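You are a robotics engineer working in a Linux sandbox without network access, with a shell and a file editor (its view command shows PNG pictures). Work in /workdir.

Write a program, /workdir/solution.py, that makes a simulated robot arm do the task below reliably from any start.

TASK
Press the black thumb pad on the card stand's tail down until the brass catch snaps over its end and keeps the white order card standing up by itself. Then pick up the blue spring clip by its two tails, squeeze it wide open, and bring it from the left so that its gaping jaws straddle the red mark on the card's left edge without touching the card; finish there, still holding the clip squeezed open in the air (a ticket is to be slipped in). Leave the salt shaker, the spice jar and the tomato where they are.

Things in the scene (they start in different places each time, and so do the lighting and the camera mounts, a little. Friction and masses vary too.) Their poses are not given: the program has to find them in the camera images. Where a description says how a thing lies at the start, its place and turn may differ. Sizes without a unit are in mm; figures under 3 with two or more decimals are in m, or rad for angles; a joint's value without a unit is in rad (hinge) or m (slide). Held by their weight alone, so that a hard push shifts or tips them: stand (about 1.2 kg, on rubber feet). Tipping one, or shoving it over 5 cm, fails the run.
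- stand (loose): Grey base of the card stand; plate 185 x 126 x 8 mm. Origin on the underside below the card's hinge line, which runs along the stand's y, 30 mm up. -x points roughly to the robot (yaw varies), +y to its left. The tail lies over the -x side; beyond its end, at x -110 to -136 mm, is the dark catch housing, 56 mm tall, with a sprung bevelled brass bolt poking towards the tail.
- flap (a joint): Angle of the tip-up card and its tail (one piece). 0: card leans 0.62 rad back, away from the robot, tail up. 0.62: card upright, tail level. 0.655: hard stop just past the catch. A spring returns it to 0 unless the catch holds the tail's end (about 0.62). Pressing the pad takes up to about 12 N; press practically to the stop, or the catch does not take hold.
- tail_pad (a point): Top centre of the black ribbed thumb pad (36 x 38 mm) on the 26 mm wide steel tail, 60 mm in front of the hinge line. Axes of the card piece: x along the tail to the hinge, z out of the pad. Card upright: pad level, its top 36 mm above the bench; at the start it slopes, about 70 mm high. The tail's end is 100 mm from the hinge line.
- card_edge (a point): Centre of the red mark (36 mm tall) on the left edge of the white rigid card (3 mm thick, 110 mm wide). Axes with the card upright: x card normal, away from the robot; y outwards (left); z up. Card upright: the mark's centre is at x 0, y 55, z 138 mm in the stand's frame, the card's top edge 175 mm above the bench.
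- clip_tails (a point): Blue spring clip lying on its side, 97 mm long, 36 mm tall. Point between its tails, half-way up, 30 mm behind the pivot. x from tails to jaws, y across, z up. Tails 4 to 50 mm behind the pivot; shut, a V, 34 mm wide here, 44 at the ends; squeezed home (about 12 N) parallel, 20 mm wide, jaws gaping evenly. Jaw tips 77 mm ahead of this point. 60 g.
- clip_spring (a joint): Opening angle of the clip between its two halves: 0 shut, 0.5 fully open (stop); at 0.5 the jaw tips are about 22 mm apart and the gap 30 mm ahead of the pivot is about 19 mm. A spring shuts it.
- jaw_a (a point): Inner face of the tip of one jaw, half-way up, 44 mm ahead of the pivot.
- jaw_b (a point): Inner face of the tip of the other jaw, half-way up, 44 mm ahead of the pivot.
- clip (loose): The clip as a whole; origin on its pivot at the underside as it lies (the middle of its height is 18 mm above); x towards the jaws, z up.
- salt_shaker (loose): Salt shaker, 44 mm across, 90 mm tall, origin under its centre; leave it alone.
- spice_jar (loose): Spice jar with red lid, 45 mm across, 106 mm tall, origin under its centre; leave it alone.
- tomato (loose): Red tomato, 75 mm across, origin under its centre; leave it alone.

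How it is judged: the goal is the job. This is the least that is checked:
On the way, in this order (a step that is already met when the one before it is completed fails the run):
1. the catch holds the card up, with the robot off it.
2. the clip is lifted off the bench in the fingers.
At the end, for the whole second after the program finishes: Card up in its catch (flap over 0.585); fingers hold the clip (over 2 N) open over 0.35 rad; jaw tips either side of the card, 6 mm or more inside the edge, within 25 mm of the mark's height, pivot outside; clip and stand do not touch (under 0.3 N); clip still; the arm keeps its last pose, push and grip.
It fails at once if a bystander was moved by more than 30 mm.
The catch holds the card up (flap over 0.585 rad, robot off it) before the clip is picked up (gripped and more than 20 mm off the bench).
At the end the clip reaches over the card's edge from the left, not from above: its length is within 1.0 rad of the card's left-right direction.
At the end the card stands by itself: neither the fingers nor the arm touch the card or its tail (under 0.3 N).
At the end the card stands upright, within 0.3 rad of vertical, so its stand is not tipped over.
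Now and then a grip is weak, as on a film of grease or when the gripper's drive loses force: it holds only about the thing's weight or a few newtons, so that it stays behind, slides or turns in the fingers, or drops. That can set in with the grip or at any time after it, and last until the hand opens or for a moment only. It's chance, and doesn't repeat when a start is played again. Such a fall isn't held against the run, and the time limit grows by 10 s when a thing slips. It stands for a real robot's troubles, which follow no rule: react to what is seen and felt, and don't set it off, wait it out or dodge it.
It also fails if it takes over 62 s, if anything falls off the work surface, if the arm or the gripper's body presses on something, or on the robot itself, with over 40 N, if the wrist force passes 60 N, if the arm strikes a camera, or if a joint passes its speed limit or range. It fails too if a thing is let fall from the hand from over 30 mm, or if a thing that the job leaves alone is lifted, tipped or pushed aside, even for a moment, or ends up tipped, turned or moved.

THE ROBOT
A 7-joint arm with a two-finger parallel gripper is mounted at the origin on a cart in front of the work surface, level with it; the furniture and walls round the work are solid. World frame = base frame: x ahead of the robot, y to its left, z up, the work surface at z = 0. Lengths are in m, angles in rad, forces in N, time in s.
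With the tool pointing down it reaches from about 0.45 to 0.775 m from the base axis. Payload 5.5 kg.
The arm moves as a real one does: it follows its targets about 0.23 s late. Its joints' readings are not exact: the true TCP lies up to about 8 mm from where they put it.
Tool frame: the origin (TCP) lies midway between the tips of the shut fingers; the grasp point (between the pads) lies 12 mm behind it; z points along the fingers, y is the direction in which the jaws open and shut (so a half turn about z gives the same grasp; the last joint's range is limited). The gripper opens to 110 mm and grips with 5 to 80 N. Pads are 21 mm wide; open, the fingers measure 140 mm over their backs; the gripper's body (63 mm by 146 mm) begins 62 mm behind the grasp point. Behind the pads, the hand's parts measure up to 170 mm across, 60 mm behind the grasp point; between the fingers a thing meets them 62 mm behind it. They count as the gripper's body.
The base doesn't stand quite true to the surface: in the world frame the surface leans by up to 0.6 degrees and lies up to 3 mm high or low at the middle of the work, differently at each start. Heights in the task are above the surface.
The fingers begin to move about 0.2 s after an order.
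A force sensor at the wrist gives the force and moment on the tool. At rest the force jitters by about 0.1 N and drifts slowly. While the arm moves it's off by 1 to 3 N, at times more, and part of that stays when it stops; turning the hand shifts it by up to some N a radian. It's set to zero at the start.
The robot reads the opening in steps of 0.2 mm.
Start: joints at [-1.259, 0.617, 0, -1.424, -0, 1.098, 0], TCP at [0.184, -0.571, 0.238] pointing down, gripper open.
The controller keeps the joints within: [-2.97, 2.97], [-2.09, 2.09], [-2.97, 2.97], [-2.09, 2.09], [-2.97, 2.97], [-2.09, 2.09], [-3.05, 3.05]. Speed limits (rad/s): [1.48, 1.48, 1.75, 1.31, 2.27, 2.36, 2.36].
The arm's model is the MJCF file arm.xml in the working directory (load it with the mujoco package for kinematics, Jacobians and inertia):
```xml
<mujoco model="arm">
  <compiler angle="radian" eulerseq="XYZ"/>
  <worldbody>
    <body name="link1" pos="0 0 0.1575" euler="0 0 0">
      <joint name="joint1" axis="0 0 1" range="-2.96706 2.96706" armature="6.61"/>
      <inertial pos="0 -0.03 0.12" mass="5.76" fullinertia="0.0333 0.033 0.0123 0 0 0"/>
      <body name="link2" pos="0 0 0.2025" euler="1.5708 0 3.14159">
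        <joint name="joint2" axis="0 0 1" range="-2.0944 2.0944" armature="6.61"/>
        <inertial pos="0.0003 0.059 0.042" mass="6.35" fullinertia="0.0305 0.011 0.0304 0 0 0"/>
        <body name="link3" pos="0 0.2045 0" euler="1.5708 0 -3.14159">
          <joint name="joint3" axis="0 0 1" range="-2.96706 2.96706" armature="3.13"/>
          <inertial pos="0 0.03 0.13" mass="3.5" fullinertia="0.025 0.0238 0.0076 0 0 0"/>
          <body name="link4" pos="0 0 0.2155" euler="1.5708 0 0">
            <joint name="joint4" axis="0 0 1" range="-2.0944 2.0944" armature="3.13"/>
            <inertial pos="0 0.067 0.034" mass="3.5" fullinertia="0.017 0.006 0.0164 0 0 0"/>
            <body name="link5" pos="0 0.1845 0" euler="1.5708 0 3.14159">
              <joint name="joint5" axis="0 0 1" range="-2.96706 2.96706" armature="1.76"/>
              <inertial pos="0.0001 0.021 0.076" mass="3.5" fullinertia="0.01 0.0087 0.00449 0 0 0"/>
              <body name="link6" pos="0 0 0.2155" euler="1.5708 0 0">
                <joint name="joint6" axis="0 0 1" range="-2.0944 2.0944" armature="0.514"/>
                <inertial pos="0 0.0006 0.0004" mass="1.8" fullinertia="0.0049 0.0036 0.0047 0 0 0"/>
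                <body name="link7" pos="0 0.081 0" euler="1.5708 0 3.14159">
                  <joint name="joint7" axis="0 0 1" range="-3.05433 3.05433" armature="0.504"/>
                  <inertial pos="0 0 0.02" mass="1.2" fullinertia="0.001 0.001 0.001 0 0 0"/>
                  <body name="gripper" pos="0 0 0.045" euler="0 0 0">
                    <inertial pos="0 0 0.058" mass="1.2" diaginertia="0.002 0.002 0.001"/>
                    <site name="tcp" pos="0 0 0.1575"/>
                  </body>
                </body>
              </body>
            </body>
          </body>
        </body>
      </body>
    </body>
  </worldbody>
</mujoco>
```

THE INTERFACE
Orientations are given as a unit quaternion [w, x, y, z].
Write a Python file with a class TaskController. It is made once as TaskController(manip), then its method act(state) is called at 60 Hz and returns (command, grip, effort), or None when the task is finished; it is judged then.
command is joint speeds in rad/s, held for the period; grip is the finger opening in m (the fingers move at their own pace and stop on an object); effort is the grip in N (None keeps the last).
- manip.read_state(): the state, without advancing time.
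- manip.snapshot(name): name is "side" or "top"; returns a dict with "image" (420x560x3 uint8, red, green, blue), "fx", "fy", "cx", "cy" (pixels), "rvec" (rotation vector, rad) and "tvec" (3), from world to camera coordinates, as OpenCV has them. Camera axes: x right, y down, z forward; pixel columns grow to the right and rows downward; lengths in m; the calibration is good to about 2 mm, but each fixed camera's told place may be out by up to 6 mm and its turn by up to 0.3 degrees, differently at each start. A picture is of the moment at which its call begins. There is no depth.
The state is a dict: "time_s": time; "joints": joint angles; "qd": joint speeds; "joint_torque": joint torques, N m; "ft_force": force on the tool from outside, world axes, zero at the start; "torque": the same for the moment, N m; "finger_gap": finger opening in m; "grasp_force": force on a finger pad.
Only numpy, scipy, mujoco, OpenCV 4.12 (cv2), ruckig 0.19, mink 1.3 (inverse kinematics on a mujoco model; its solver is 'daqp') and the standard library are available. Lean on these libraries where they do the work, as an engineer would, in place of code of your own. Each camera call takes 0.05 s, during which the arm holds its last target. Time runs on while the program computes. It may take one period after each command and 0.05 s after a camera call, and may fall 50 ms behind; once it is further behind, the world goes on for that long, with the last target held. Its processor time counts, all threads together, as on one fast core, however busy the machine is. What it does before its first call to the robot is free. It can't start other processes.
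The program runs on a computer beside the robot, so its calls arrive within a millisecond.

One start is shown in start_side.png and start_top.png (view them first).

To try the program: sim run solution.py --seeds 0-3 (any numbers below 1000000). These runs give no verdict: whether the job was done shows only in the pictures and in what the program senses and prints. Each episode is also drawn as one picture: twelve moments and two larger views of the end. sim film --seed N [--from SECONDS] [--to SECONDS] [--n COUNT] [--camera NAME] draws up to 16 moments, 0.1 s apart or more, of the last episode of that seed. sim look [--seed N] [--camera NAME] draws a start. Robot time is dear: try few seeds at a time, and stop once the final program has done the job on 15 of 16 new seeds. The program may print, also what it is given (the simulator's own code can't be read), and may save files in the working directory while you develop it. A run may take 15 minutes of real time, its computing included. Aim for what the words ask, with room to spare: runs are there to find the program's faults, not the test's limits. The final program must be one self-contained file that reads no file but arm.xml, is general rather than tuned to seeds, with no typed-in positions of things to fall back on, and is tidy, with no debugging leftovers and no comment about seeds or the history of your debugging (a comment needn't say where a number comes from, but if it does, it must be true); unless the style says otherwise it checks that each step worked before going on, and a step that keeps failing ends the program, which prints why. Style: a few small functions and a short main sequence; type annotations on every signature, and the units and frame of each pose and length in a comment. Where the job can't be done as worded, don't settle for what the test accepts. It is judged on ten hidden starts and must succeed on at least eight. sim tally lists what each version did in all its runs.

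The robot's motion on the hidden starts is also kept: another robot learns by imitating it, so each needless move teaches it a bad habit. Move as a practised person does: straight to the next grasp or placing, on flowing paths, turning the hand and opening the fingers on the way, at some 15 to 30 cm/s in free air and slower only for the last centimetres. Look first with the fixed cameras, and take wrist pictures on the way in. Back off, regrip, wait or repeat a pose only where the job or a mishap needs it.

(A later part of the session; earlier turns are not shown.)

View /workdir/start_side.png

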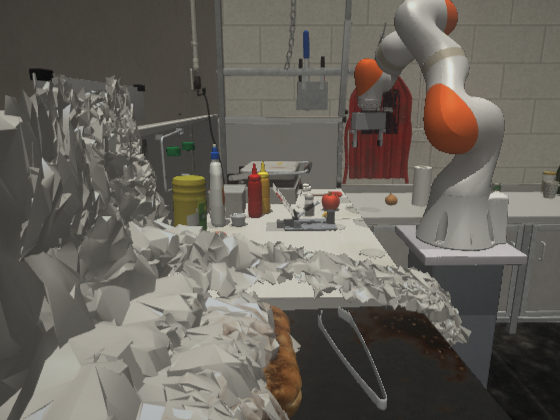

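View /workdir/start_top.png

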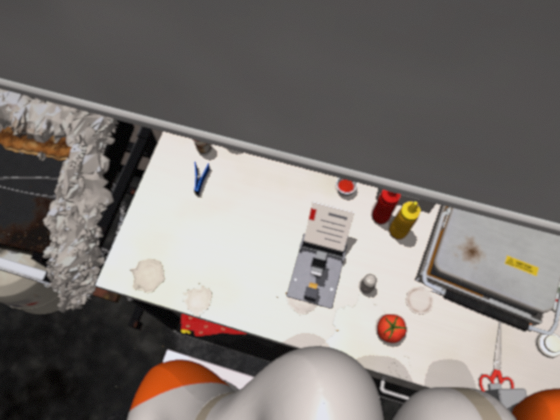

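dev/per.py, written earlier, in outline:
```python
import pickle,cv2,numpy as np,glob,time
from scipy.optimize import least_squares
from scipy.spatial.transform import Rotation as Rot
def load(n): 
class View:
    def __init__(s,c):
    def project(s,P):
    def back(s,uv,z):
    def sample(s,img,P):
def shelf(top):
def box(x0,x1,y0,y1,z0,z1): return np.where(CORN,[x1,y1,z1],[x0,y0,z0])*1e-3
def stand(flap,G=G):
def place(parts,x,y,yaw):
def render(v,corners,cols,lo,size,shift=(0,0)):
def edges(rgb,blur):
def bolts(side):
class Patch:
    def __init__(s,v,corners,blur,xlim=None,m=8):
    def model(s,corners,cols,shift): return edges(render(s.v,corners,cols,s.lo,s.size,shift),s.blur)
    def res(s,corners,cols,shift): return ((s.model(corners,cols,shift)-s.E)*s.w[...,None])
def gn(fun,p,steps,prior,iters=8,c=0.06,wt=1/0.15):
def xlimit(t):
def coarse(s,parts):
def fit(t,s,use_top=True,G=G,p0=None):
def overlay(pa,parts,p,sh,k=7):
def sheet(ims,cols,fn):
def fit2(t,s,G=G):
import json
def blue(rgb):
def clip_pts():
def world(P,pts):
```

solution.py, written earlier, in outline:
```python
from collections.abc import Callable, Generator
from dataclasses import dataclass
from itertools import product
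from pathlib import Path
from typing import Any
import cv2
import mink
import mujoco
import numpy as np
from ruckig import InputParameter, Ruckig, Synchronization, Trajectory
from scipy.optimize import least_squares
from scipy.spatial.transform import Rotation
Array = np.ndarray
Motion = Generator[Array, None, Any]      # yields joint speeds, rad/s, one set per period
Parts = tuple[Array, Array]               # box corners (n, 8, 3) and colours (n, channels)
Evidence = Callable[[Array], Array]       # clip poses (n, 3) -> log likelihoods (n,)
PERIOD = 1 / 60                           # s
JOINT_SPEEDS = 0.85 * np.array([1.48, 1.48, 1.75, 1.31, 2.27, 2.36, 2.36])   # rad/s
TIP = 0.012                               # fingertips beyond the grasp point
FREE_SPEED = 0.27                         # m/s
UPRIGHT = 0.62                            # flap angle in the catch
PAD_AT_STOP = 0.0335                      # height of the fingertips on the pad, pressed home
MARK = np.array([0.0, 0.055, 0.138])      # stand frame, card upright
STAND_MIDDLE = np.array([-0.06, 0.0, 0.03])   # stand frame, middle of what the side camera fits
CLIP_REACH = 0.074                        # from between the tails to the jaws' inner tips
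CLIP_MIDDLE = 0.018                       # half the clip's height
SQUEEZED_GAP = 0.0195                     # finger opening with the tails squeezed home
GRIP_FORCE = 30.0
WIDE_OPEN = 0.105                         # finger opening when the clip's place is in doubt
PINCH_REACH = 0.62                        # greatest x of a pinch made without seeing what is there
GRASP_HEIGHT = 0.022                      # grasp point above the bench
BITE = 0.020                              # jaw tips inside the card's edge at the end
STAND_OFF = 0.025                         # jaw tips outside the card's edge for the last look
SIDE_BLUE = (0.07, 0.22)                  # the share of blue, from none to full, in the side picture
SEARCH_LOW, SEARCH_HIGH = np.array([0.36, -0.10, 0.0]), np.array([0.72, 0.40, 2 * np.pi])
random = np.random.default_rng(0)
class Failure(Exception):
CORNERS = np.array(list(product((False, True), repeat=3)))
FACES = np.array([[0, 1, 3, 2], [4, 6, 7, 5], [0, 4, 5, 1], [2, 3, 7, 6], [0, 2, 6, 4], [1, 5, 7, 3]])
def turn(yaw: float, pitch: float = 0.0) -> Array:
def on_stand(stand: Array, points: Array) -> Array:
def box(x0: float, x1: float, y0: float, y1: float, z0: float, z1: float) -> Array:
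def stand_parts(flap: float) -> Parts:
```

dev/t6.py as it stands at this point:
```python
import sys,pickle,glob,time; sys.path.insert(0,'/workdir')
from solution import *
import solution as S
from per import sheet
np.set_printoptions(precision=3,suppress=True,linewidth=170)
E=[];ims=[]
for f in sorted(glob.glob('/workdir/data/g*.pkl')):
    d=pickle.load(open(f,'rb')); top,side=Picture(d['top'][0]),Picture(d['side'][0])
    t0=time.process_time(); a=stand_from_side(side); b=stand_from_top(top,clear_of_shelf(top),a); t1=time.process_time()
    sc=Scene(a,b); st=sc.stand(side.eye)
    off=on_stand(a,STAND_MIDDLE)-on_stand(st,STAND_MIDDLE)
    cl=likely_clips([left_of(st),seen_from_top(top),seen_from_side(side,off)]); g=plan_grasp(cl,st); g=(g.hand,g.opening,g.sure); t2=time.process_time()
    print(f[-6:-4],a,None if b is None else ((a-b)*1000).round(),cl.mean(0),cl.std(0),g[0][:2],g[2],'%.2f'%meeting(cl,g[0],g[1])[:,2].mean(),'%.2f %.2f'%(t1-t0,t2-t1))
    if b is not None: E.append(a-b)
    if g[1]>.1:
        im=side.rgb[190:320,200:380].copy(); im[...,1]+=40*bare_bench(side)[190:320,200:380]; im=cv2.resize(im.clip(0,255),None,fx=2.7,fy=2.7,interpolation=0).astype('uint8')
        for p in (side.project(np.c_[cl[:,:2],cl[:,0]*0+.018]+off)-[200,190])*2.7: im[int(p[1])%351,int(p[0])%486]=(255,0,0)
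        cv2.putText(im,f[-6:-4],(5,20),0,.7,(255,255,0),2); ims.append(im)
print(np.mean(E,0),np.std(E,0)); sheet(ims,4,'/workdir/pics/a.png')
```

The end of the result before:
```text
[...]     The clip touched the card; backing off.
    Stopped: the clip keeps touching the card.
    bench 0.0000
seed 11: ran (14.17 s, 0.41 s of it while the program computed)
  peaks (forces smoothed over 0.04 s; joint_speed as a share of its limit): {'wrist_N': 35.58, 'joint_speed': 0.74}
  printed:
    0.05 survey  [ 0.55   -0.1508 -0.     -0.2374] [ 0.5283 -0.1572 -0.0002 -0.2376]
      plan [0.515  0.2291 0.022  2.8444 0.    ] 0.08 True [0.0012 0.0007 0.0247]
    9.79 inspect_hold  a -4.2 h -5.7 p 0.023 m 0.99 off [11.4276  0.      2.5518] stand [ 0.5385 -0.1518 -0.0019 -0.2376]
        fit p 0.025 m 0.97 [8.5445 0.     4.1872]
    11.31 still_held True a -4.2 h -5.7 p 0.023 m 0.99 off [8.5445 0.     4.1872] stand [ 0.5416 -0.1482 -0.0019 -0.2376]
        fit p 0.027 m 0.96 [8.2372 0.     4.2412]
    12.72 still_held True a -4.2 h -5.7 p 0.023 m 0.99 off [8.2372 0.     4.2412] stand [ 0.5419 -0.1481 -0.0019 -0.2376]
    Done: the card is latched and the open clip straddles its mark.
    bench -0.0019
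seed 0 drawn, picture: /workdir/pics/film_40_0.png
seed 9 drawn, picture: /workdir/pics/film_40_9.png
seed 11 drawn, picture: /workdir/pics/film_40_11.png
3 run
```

```bash
cd /workdir/dev; export OMP_NUM_THREADS=1 OPENBLAS_NUM_THREADS=1; mkdir -p ../keep; cp ../runs/* ../keep/; cat > show.py <<'E'
import sys,pickle,glob; sys.path.insert(0,'/workdir')
from solution import *
from per import sheet
np.set_printoptions(precision=4,suppress=True,linewidth=170)
ims=[]
for f in sorted(glob.glob('/workdir/runs/r_*')):
    L=pickle.load(open(f,'rb')); row=[]
    ev=dict(L['ev']); idx=sorted(ev); idx=idx[:2]+[len(L['pics'])-1]
    for i in idx:
        cam,t,hand,gap,shot=L['pics'][i]; p=Picture(shot); uv=p.project(hand[:3]).astype(int); k=8
        w=(slice(uv[1]-25,uv[1]+50),slice(uv[0]-25,uv[0]+50))
        im=cv2.resize(shot['image'][w],None,fx=k,fy=k,interpolation=0)
        if i in ev:
            h,off=ev[i]; m=p.draw(held_parts(hand+np.r_[off,0,0],gap,h,p.eye),w,0,0); m=cv2.resize(m,None,fx=k,fy=k)>128
            im[cv2.morphologyEx(m.astype('uint8'),cv2.MORPH_GRADIENT,np.ones((2,2)))>0]=(0,255,0)
        cv2.putText(im,'%.1f'%t+f[-11:-4],(5,20),0,.7,(255,255,0),2); row.append(im)
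    cam,t,hand,gap,shot=L['pics'][-2]; p=Picture(shot); uv=p.project(hand[:3]).astype(int)
    row.append(cv2.resize(shot['image'][uv[1]-25:uv[1]+50,uv[0]-10:uv[0]+65],None,fx=8,fy=8,interpolation=0))
    ims+=row+[row[0]*0]*(4-len(row))
sheet(ims,4,'/workdir/pics/a.png')
E
python show.py; cat > tr.py <<'E'
import sys,pickle,glob,numpy as np
np.set_printoptions(precision=4,suppress=True,linewidth=170)
f=sorted(glob.glob('/workdir/runs/r_*'+sys.argv[1]+'*'))[0]; L=pickle.load(open(f,'rb'))
for st,p,h,o,v in L['log'][::int(sys.argv[4])]:
    if float(sys.argv[2])<st['time_s']<float(sys.argv[3]): print('%.2f'%st['time_s'],p[:3],h,st['ft_force'].round(1),st['torque'].round(2),round(st['finger_gap'],4),round(st['grasp_force'],1))
E
python tr.py 20005 8 12.6 5;  python tr.py 17697 2.5 7.5 6
```

View /workdir/pics/a.png

```text
Traceback (most recent call last):
  File "/workdir/dev/show.py", line 7, in <module>
    L=pickle.load(open(f,'rb')); row=[]
ModuleNotFoundError: No module named 'program'
Traceback (most recent call last):
  File "/workdir/dev/tr.py", line 3, in <module>
    f=sorted(glob.glob('/workdir/runs/r_*'+sys.argv[1]+'*'))[0]; L=pickle.load(open(f,'rb'))
                                                                   ~~~~~~~~~~~^^^^^^^^^^^^^^
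ModuleNotFoundError: No module named 'program'
Traceback (most recent call last):
  File "/workdir/dev/tr.py", line 3, in <module>
    f=sorted(glob.glob('/workdir/runs/r_*'+sys.argv[1]+'*'))[0]; L=pickle.load(open(f,'rb'))
      ~~~~~~~~~~~~~~~~~~~~~~~~~~~~~~~~~~~~~~~~~~~~~~~~~~~~~~^^^
IndexError: list index out of range
```

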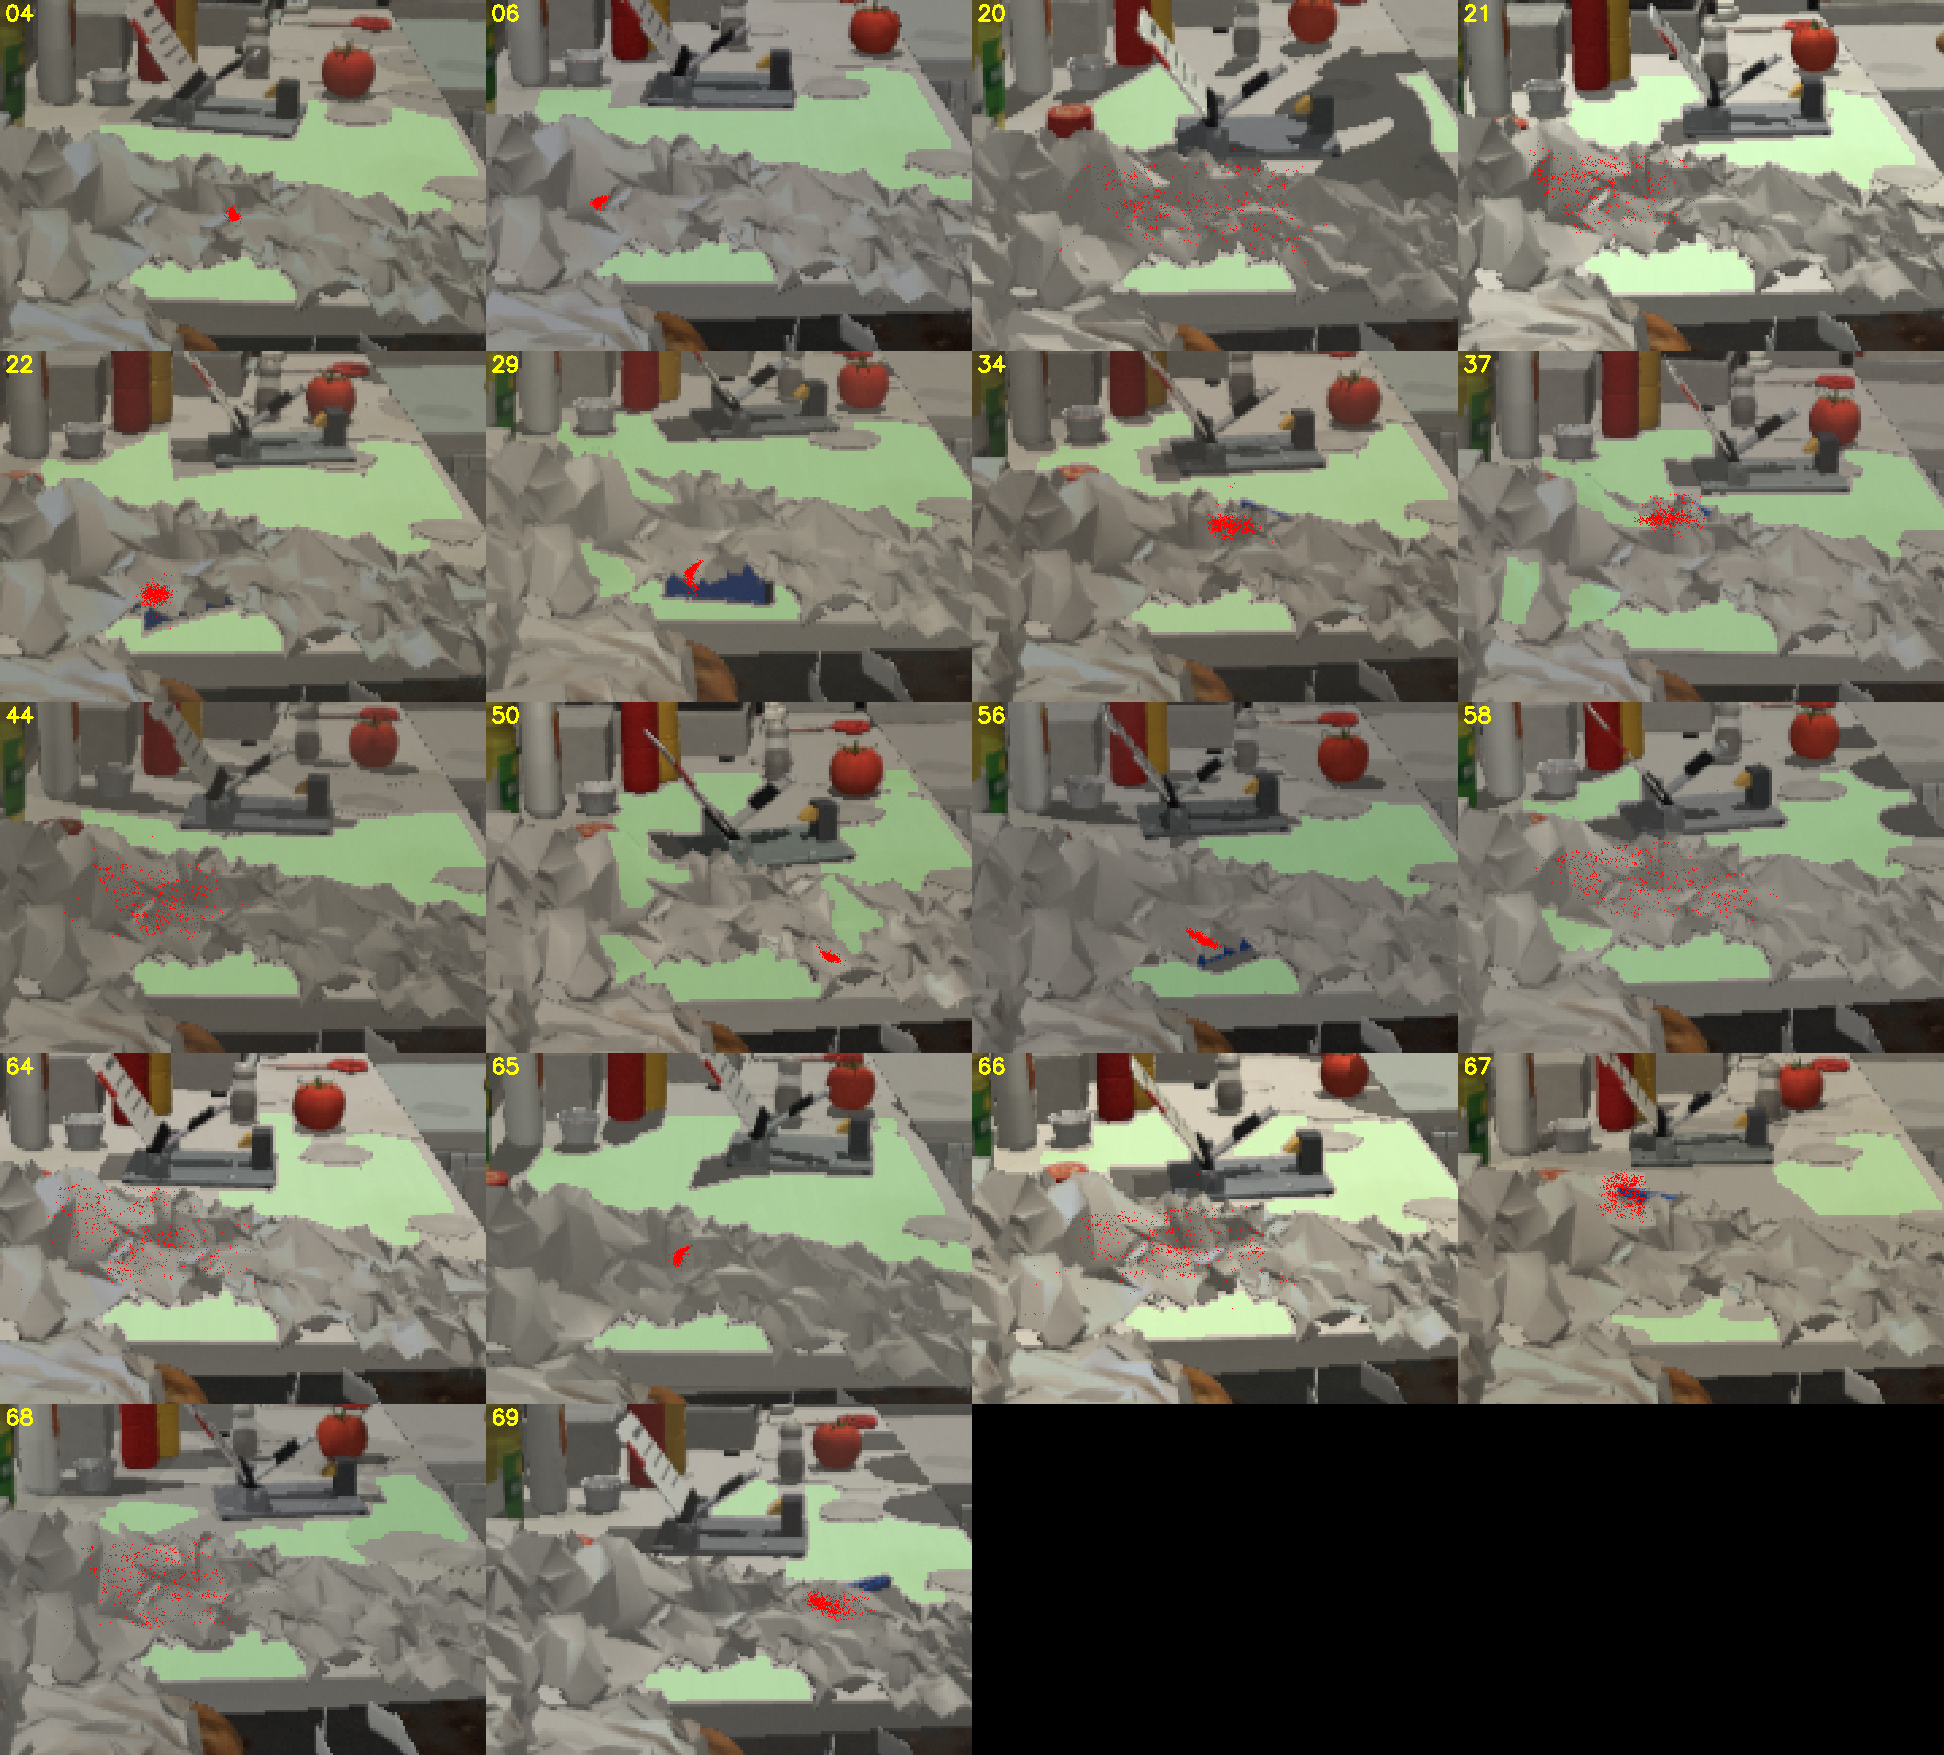

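```bash
cd /workdir/dev; export OMP_NUM_THREADS=1 OPENBLAS_NUM_THREADS=1; sed -i "s#^from solution import \*#from solution import *; sys.modules['program']=sys.modules['solution']#" show.py; sed -i "1a sys.path.insert(0,'/workdir'); import solution; sys.modules['program']=solution" tr.py; ls ../runs; python show.py; python tr.py 2000 8 12.6 5;  python tr.py 2117 2.5 7.5 6
```

View /workdir/pics/a.png

```text
r_-0.20005.pkl
r_-0.20560.pkl
r_-0.21176.pkl
8.04 [0.5271 0.3414 0.0619] [0.525  0.3319 0.0796 3.1831 0.0003] [-3.3  0.1  0.2] [ 0.03  0.12 -0.02] 0.08 0.0
8.12 [0.5275 0.3414 0.0547] [0.5259 0.3369 0.0738 3.186  0.0002] [-3.9 -0.7  0.4] [-0.01  0.13 -0.02] 0.08 0.0
8.21 [0.528  0.3414 0.0475] [0.5266 0.3393 0.0673 3.1881 0.0001] [-4.2 -1.   0.6] [-0.04  0.12 -0.02] 0.08 0.0
8.29 [0.5284 0.3414 0.0403] [0.5271 0.3404 0.0604 3.1898 0.0001] [-3.3 -1.5  0. ] [-0.06  0.11 -0.04] 0.08 0.0
8.38 [0.5288 0.3414 0.0331] [0.5276 0.341  0.0534 3.1913 0.    ] [-3.8 -2.1 -0.1] [-0.04  0.13 -0.04] 0.08 0.0
8.46 [0.5293 0.3414 0.0272] [0.5281 0.3412 0.0462 3.1927 0.    ] [-3.7 -1.6  0.2] [-0.06  0.12 -0.03] 0.08 0.0
8.54 [0.5297 0.3414 0.0253] [ 0.5285  0.3413  0.0392  3.1941 -0.    ] [-3.5 -1.4 -0.5] [-0.05  0.11 -0.04] 0.08 0.0
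8.62 [0.5298 0.3414 0.0252] [ 0.5289  0.3414  0.0331  3.1956 -0.0002] [-3.7 -2.3 -1.2] [-0.07  0.12 -0.03] 0.08 0.0
8.71 [0.5298 0.3414 0.0252] [ 0.5293  0.3413  0.0292  3.1968 -0.0002] [-3.5 -1.9 -0.4] [-0.07  0.14 -0.03] 0.08 0.0
8.79 [0.5298 0.3414 0.0252] [ 0.5295  0.3414  0.0271  3.1976 -0.0002] [-3.3 -1.6 -0.4] [-0.05  0.12 -0.04] 0.08 0.0
8.88 [0.5298 0.3414 0.0252] [ 0.5296  0.3414  0.0261  3.198  -0.0001] [-3.6 -1.6 -0.4] [-0.06  0.13 -0.03] 0.0657 0.0
8.96 [0.5298 0.3414 0.0252] [ 0.5297  0.3414  0.0256  3.1982 -0.    ] [-3.5 -2.1  3.9] [-0.11  0.08 -0.02] 0.0345 6.1
9.04 [0.5298 0.3414 0.0252] [0.5299 0.3415 0.0256 3.1983 0.0003] [-4.7 -2.2  8.7] [-0.19  0.31 -0.03] 0.0205 28.7
9.12 [0.5298 0.3414 0.0259] [0.5299 0.3415 0.0256 3.1983 0.0003] [-5.3 -2.6 10.6] [-0.25  0.44 -0.03] 0.0205 28.6
9.21 [0.5298 0.3414 0.0305] [0.5299 0.3415 0.0256 3.1984 0.0003] [-5.2 -2.6  8.6] [-0.21  0.4  -0.02] 0.0205 28.7
9.29 [0.5298 0.3414 0.0414] [ 0.5298  0.3414  0.0261  3.1984 -0.    ] [-3.5 -1.9 -1.7] [-0.07  0.11 -0.04] 0.0205 28.7
9.38 [0.5298 0.3414 0.0584] [ 0.5296  0.3413  0.0293  3.1984 -0.0004] [-3.5 -1.7 -2.3] [-0.05  0.11 -0.04] 0.0205 28.7
9.46 [0.5298 0.3414 0.0799] [ 0.5296  0.3413  0.0367  3.1984 -0.0006] [-3.6 -2.1 -2.3] [-0.06  0.11 -0.03] 0.0205 28.7
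9.54 [0.5298 0.3414 0.1023] [ 0.5297  0.3414  0.0493  3.1984 -0.0006] [-3.5 -1.8 -3.2] [-0.08  0.1  -0.04] 0.0205 28.7
9.62 [0.5305 0.3395 0.1228] [ 0.5299  0.3415  0.0663  3.1984 -0.0005] [-2.5 -1.6 -1.3] [-0.05  0.12 -0.03] 0.0205 28.7
9.71 [0.5313 0.3325 0.138 ] [ 0.5302  0.3415  0.0859  3.199  -0.0003] [-4.  -1.3 -1.2] [-0.02  0.12 -0.02] 0.0205 28.7
9.79 [0.5321 0.3195 0.1469] [0.5307 0.3401 0.1055 3.2018 0.0001] [-3.9 -0.   0.3] [ 0.02  0.11 -0.05] 0.0205 28.7
9.88 [0.5328 0.3036 0.1499] [0.5313 0.3353 0.1225 3.2063 0.0003] [-3.9 -0.   1. ] [ 0.03  0.1  -0.03] 0.0205 28.7
9.96 [0.5336 0.2888 0.1498] [0.532  0.3263 0.1351 3.2116 0.0005] [-4.3 -0.6  0.5] [ 0.02  0.12 -0.04] 0.0205 28.7
10.09 [0.5344 0.2787 0.1494] [0.5332 0.3059 0.1452 3.2205 0.0005] [-3.2 -2.6  0.5] [-0.12  0.11 -0.04] 0.0205 28.7
10.18 [0.5351 0.2724 0.149 ] [0.5338 0.2949 0.1476 3.2252 0.0002] [-3.7 -2.1 -0.4] [-0.11  0.1  -0.02] 0.0205 28.7
10.26 [0.5358 0.2658 0.1487] [ 0.5342  0.2862  0.1485  3.2315 -0.0003] [-4.3 -2.2 -0.8] [-0.09  0.1  -0.03] 0.0205 28.7
10.34 [0.5365 0.2561 0.1483] [ 0.5348  0.2787  0.1488  3.2448 -0.0014] [-3.9 -2.1 -0.9] [-0.07  0.11 -0.03] 0.0205 28.7
10.43 [0.5372 0.2454 0.1479] [ 0.5354  0.2713  0.1487  3.2731 -0.0028] [-3.5 -1.2 -0.5] [-0.04  0.08 -0.03] 0.0205 28.7
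10.51 [0.5379 0.2347 0.1476] [ 0.536   0.2628  0.1485  3.3223 -0.0043] [-3.7 -2.  -0.3] [-0.04  0.11 -0.05] 0.0205 28.7
10.59 [0.5386 0.224  0.1472] [ 0.5368  0.2532  0.1482  3.3951 -0.006 ] [-3.7 -1.8 -0.4] [-0.05  0.11 -0.05] 0.0205 28.7
10.68 [0.5393 0.2133 0.1469] [ 0.5375  0.243   0.1478  3.4894 -0.0077] [-3.7 -2.8  0.1] [-0.06  0.13 -0.04] 0.0205 28.7
10.76 [0.5401 0.2025 0.1465] [ 0.5382  0.2326  0.1475  3.5985 -0.0094] [-4.6 -3.4  0.3] [-0.1   0.12 -0.04] 0.0205 28.7
10.84 [0.5408 0.1918 0.1461] [ 0.5389  0.222   0.1471  3.7157 -0.0111] [-4.1 -3.7 -1.3] [-0.09  0.11 -0.03] 0.0205 28.7
10.93 [0.5415 0.1811 0.1458] [ 0.5397  0.2113  0.1468  3.837  -0.0128] [-3.6 -4.5 -1.1] [-0.09  0.11 -0.05] 0.0205 28.7
11.01 [0.5422 0.1704 0.1454] [ 0.5404  0.2006  0.1464  3.9602 -0.0145] [-3.7 -4.3 -0.6] [-0.1   0.11 -0.04] 0.0205 28.7
11.09 [0.5429 0.1597 0.1451] [ 0.5411  0.1899  0.1461  4.0844 -0.0163] [-3.4 -5.3 -0.8] [-0.1   0.11 -0.06] 0.0205 28.7
11.18 [0.5436 0.149  0.1447] [ 0.5418  0.1792  0.1457  4.208  -0.018 ] [-4.3 -4.4 -0.8] [-0.11  0.1  -0.07] 0.0205 28.7
11.26 [0.5443 0.1383 0.1443] [ 0.5425  0.1685  0.1453  4.3258 -0.0197] [-3.6 -5.5 -0.4] [-0.12  0.1  -0.05] 0.0205 28.7
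11.34 [0.545  0.1292 0.144 ] [ 0.5432  0.1578  0.145   4.4297 -0.0215] [-3.3 -4.9 -0.9] [-0.1   0.08 -0.05] 0.0205 28.7
11.43 [0.5458 0.1252 0.1436] [ 0.5439  0.1472  0.1446  4.5133 -0.0233] [-2.6 -6.7 -1.9] [-0.16  0.09 -0.04] 0.0205 28.7
11.51 [0.5461 0.1247 0.1434] [ 0.5446  0.1379  0.1442  4.5728 -0.0252] [-2.5 -6.5 -1.4] [-0.18  0.08 -0.06] 0.0205 28.7
11.59 [0.5461 0.1247 0.1434] [ 0.5453  0.1315  0.1439  4.6093 -0.027 ] [-2.7 -6.3 -0.4] [-0.2   0.06 -0.05] 0.0205 28.7
11.72 [0.5461 0.1246 0.1434] [ 0.5458  0.1268  0.1435  4.6356 -0.0286] [-2.  -6.2 -0.3] [-0.15  0.07 -0.06] 0.0205 28.7
11.81 [0.5463 0.1229 0.1434] [ 0.5459  0.1257  0.1435  4.642  -0.029 ] [-2.3 -5.9 -0.7] [-0.14  0.08 -0.05] 0.0205 28.7
11.89 [0.5467 0.1186 0.1434] [ 0.546   0.125   0.1434  4.6451 -0.0292] [-2.  -5.6 -0.9] [-0.1   0.07 -0.06] 0.0205 28.7
11.97 [0.5469 0.1148 0.1434] [ 0.5462  0.1235  0.1434  4.6466 -0.0292] [-2.1 -5.4 -0.9] [-0.08  0.08 -0.05] 0.0205 28.7
12.06 [0.5467 0.1107 0.1434] [ 0.5465  0.1208  0.1434  4.6472 -0.0293] [-2.3 -5.2 -1. ] [-0.09  0.08 -0.06] 0.0205 28.7
12.14 [0.5465 0.1065 0.1434] [ 0.5467  0.1175  0.1434  4.6475 -0.0293] [-2.1 -5.6 -0.8] [-0.11  0.07 -0.05] 0.0205 28.7
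12.22 [0.5462 0.1023 0.1434] [ 0.5467  0.1137  0.1434  4.6476 -0.0294] [-2.4 -5.4 -0.4] [-0.11  0.08 -0.05] 0.0205 28.7
12.31 [0.546  0.0982 0.1434] [ 0.5465  0.1098  0.1434  4.6476 -0.0294] [-2.4 -5.4 -0.5] [-0.1   0.08 -0.06] 0.0205 28.7
12.39 [0.5458 0.094  0.1434] [ 0.5464  0.1057  0.1434  4.6476 -0.0294] [-2.8 -5.4 -0.8] [-0.09  0.08 -0.07] 0.0205 28.7
12.47 [0.5464 0.1056 0.1434] [ 0.5463  0.1019  0.1434  4.6479 -0.029 ] [-1.6 -2.1  0.2] [ 0.61 -0.12  0.01] 0.0205 28.6
12.56 [0.5467 0.11   0.1434] [ 0.5462  0.1014  0.1434  4.6474 -0.0293] [-1.6 -5.8 -0.6] [-0.12 -0.03 -0.02] 0.0205 28.6
2.52 [ 0.4766 -0.1794  0.1709] [ 0.4398 -0.2305  0.181   2.8087  0.0005] [-0.1  1.4 -0. ] [-0. -0. -0.] 0.0005 0.0
2.62 [ 0.4925 -0.1581  0.1666] [ 0.4557 -0.2092  0.1767  2.8667  0.0004] [-0.2  0.9  0.3] [0.01 0.   0.02] 0.0005 0.0
2.72 [ 0.5085 -0.1367  0.1623] [ 0.4717 -0.1879  0.1725  2.9246  0.0004] [-0.3  1.3  0.3] [-0.02  0.    0.01] 0.0005 0.0
2.82 [ 0.5244 -0.1154  0.158 ] [ 0.4876 -0.1666  0.1682  2.9826  0.0003] [-0.2  1.2  0.2] [-0.01  0.01  0.01] 0.0005 0.0
2.92 [ 0.5402 -0.0941  0.1536] [ 0.5036 -0.1452  0.164   3.0405  0.0003] [-0.1  2.2 -0.2] [-0.01 -0.    0.  ] 0.0005 0.0
3.02 [ 0.5524 -0.0766  0.1456] [ 0.5195 -0.1239  0.1597  3.0984  0.0002] [-0.5  1.2 -0.3] [-0.   -0.01  0.01] 0.0005 0.0
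3.12 [ 0.5576 -0.0674  0.1328] [ 0.5347 -0.1033  0.1546  3.1534  0.0004] [0.  1.6 0.9] [ 0.05 -0.04  0.01] 0.0005 0.0
3.22 [ 0.5607 -0.0647  0.1195] [ 0.5464 -0.086   0.1467  3.1961  0.0006] [0.1 2.5 0.5] [ 0.1  -0.08  0.01] 0.0005 0.0
3.32 [ 0.5638 -0.0631  0.1062] [ 0.5537 -0.0747  0.1359  3.2223  0.0004] [0.1 2.5 0.5] [ 0.1  -0.02  0.02] 0.0005 0.0
3.42 [ 0.5662 -0.0621  0.0955] [ 0.5586 -0.0685  0.1236  3.238   0.0002] [-0.5  2.2 -0.1] [0.04 0.03 0.02] 0.0005 0.0
3.52 [ 0.5654 -0.0621  0.0917] [ 0.5623 -0.0651  0.1112  3.2485  0.    ] [-0.8  1.5 -0.8] [ 0.02 -0.02  0.03] 0.0005 0.0
3.62 [ 0.564  -0.062   0.0902] [ 0.5644 -0.0633  0.1014  3.2548 -0.0001] [-0.2  1.7 -0.9] [ 0.01 -0.02  0.  ] 0.0005 0.0
3.72 [ 0.5626 -0.062   0.085 ] [ 0.5646 -0.0626  0.0955  3.2582 -0.0002] [-0.7  0.8 -0.7] [ 0.   -0.02 -0.  ] 0.0005 0.0
3.82 [ 0.5612 -0.0619  0.0781] [ 0.564  -0.0622  0.0913  3.2603  0.    ] [-0.4  1.3 -0.4] [0.02 0.03 0.02] 0.0005 0.0
3.92 [ 0.5598 -0.0618  0.0712] [ 0.563  -0.0621  0.0862  3.2618  0.0001] [-1.2  0.7  3.4] [-0.08  0.14  0.01] 0.0005 1.2
4.02 [ 0.5585 -0.0618  0.0643] [ 0.5617 -0.062   0.0801  3.2631  0.0001] [-1.4  1.6  3.6] [-0.11  0.24  0.  ] 0.0005 1.4
4.12 [ 0.5571 -0.0617  0.0589] [ 0.5604 -0.062   0.0736  3.2643 -0.    ] [-2.4  0.9  3.6] [-0.17  0.37  0.01] 0.0005 1.7
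4.22 [ 0.5566 -0.0617  0.0586] [ 0.5589 -0.0619  0.067   3.2654 -0.0002] [-2.9  0.3  4.6] [-0.26  0.49  0.02] 0.0005 1.9
4.32 [ 0.5564 -0.0618  0.0588] [ 0.5576 -0.0619  0.0623  3.2663 -0.0006] [-3.6 -0.7  4.4] [-0.45  0.62  0.03] 0.0005 2.1
4.42 [ 0.5562 -0.0618  0.0577] [ 0.5569 -0.062   0.0603  3.2667 -0.0005] [-3.4 -0.7  4.7] [-0.58  0.53  0.04] 0.0005 2.1
4.52 [ 0.556  -0.0618  0.0567] [ 0.5566 -0.062   0.0592  3.2669 -0.0003] [-3.2 -1.4  4.7] [-0.62  0.51  0.03] 0.0005 2.1
4.62 [ 0.5559 -0.0618  0.0556] [ 0.5563 -0.062   0.0582  3.2669 -0.0003] [-3.3 -1.9  5. ] [-0.69  0.55  0.03] 0.0005 2.2
4.72 [ 0.5557 -0.0618  0.0545] [ 0.5561 -0.0621  0.0572  3.267  -0.0003] [-4.8 -2.5 13. ] [-0.74  1.01  0.  ] 0.0005 6.0
4.82 [ 0.5555 -0.0619  0.0534] [ 0.5559 -0.0621  0.0562  3.267  -0.0004] [-6.1 -2.2 15.2] [-0.76  1.25  0.02] 0.0005 7.1
4.92 [ 0.5553 -0.0619  0.0523] [ 0.5556 -0.0622  0.0552  3.267  -0.0005] [-7.  -2.1 17.7] [-0.82  1.47  0.02] 0.0005 8.3
5.02 [ 0.5551 -0.0619  0.0513] [ 0.5554 -0.0622  0.0542  3.267  -0.0006] [-8.1 -2.5 19.8] [-0.82  1.64  0.03] 0.0005 9.4
5.12 [ 0.5553 -0.0622  0.0536] [ 0.5552 -0.0622  0.0531  3.267  -0.0007] [-8.4 -2.4 18.2] [-0.84  1.71  0.02] 0.0005 8.6
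5.22 [ 0.5547 -0.0623  0.0574] [ 0.555  -0.0623  0.0525  3.267  -0.0009] [-5.6 -1.6  8.4] [-0.64  1.05  0.01] 0.0005 4.2
5.32 [ 0.5529 -0.0624  0.0689] [ 0.5551 -0.0623  0.0538  3.267  -0.0006] [-0.1 -0.4  3.4] [-0.31 -0.05  0.01] 0.0005 2.4
5.42 [ 0.5508 -0.0622  0.0834] [ 0.5549 -0.0623  0.0585  3.2672  0.0005] [3.9 1.9 1.3] [ 0.07 -0.78  0.02] 0.0005 1.6
5.52 [ 0.5494 -0.0574  0.0942] [ 0.5534 -0.0623  0.0677  3.2674  0.0003] [2.2 1.7 1.4] [ 0.05 -0.64  0.03] 0.0005 1.3
5.62 [ 0.5503 -0.0468  0.0974] [ 0.5519 -0.0613  0.0792  3.2673  0.0005] [ 2.  -0.   1.3] [-0.12 -0.52  0.03] 0.0005 1.0
5.72 [ 0.5537 -0.0367  0.0967] [ 0.5509 -0.0569  0.0886  3.2672  0.0006] [ 0.4 -1.7  2.2] [-0.27 -0.17  0.01] 0.0005 0.8
5.82 [ 0.5572 -0.0337  0.0957] [ 0.5514 -0.0489  0.0935  3.2673  0.0002] [-1.1  1.2  0.1] [0.   0.06 0.02] 0.0005 0.0
5.92 [ 0.5607 -0.0393  0.0947] [ 0.5535 -0.0412  0.0952  3.2678  0.    ] [-1.1  2.6 -0.1] [0.06 0.02 0.03] 0.0005 0.0
6.02 [ 0.5642 -0.0498  0.0938] [ 0.5564 -0.0379  0.0953  3.2682 -0.    ] [-0.5  3.3 -0. ] [0.09 0.02 0.02] 0.0005 0.0
6.12 [ 0.5659 -0.0581  0.091 ] [ 0.5596 -0.0409  0.0948  3.2682 -0.0001] [-0.8  2.4 -0.4] [0.07 0.01 0.03] 0.0005 0.0
6.22 [ 0.5643 -0.0602  0.0848] [ 0.5628 -0.0478  0.0937  3.268   0.0001] [ 0.1  1.6 -0.3] [-0.01 -0.02  0.02] 0.0005 0.0
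6.32 [ 0.5626 -0.0605  0.0784] [ 0.5642 -0.0542  0.0908  3.2677  0.0002] [-0.3  0.6  0.3] [-0.05  0.    0.02] 0.0005 0.0
6.42 [ 0.5609 -0.0608  0.072 ] [ 0.564  -0.0577  0.086   3.2676  0.0001] [-1.1  2.4  2.7] [ 0.21  0.08 -0.01] 0.0005 1.1
6.52 [ 0.5592 -0.0611  0.0655] [ 0.5629 -0.0594  0.0803  3.2678  0.0001] [-0.7  2.6  3.5] [0.16 0.21 0.01] 0.0005 1.4
6.62 [ 0.5575 -0.0614  0.0597] [ 0.5614 -0.0603  0.0741  3.2678 -0.0001] [-2.1  2.1  4. ] [0.07 0.36 0.  ] 0.0005 1.7
6.72 [ 0.5564 -0.0615  0.0583] [ 0.5597 -0.0608  0.0679  3.2678 -0.0003] [-3.1  1.5  4.2] [ 0.03  0.54 -0.01] 0.0005 1.9
6.82 [ 0.5562 -0.0616  0.059 ] [ 0.558  -0.0612  0.0628  3.2678 -0.0007] [-3.8  2.1  4.2] [ 0.09  0.67 -0.  ] 0.0005 2.1
6.92 [ 0.556  -0.0616  0.058 ] [ 0.5571 -0.0613  0.0605  3.2679 -0.0003] [-1.4  2.4  3.8] [ 0.24  0.2  -0.02] 0.0005 2.0
7.02 [ 0.5559 -0.0616  0.0569] [ 0.5567 -0.0614  0.0594  3.2679  0.0002] [-0.7  2.8  3.7] [ 0.3  -0.04 -0.  ] 0.0005 2.0
7.12 [ 0.5557 -0.0616  0.0558] [ 0.5564 -0.0614  0.0584  3.268   0.0003] [-0.4  2.7  3.6] [ 0.31 -0.03 -0.01] 0.0005 2.0
7.22 [ 0.5555 -0.0617  0.0547] [ 0.5561 -0.0615  0.0574  3.268   0.0003] [-0.9  3.1 10.7] [ 0.39  0.17 -0.02] 0.0005 5.5
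7.32 [ 0.5553 -0.0617  0.0537] [ 0.556  -0.0615  0.0565  3.268   0.0003] [-2.7  3.4 13.2] [ 0.36  0.56 -0.02] 0.0005 6.7
7.42 [ 0.5552 -0.0617  0.0526] [ 0.5558 -0.0616  0.0555  3.268   0.0002] [-3.8  3.2 15.9] [ 0.36  0.77 -0.02] 0.0005 7.8
```

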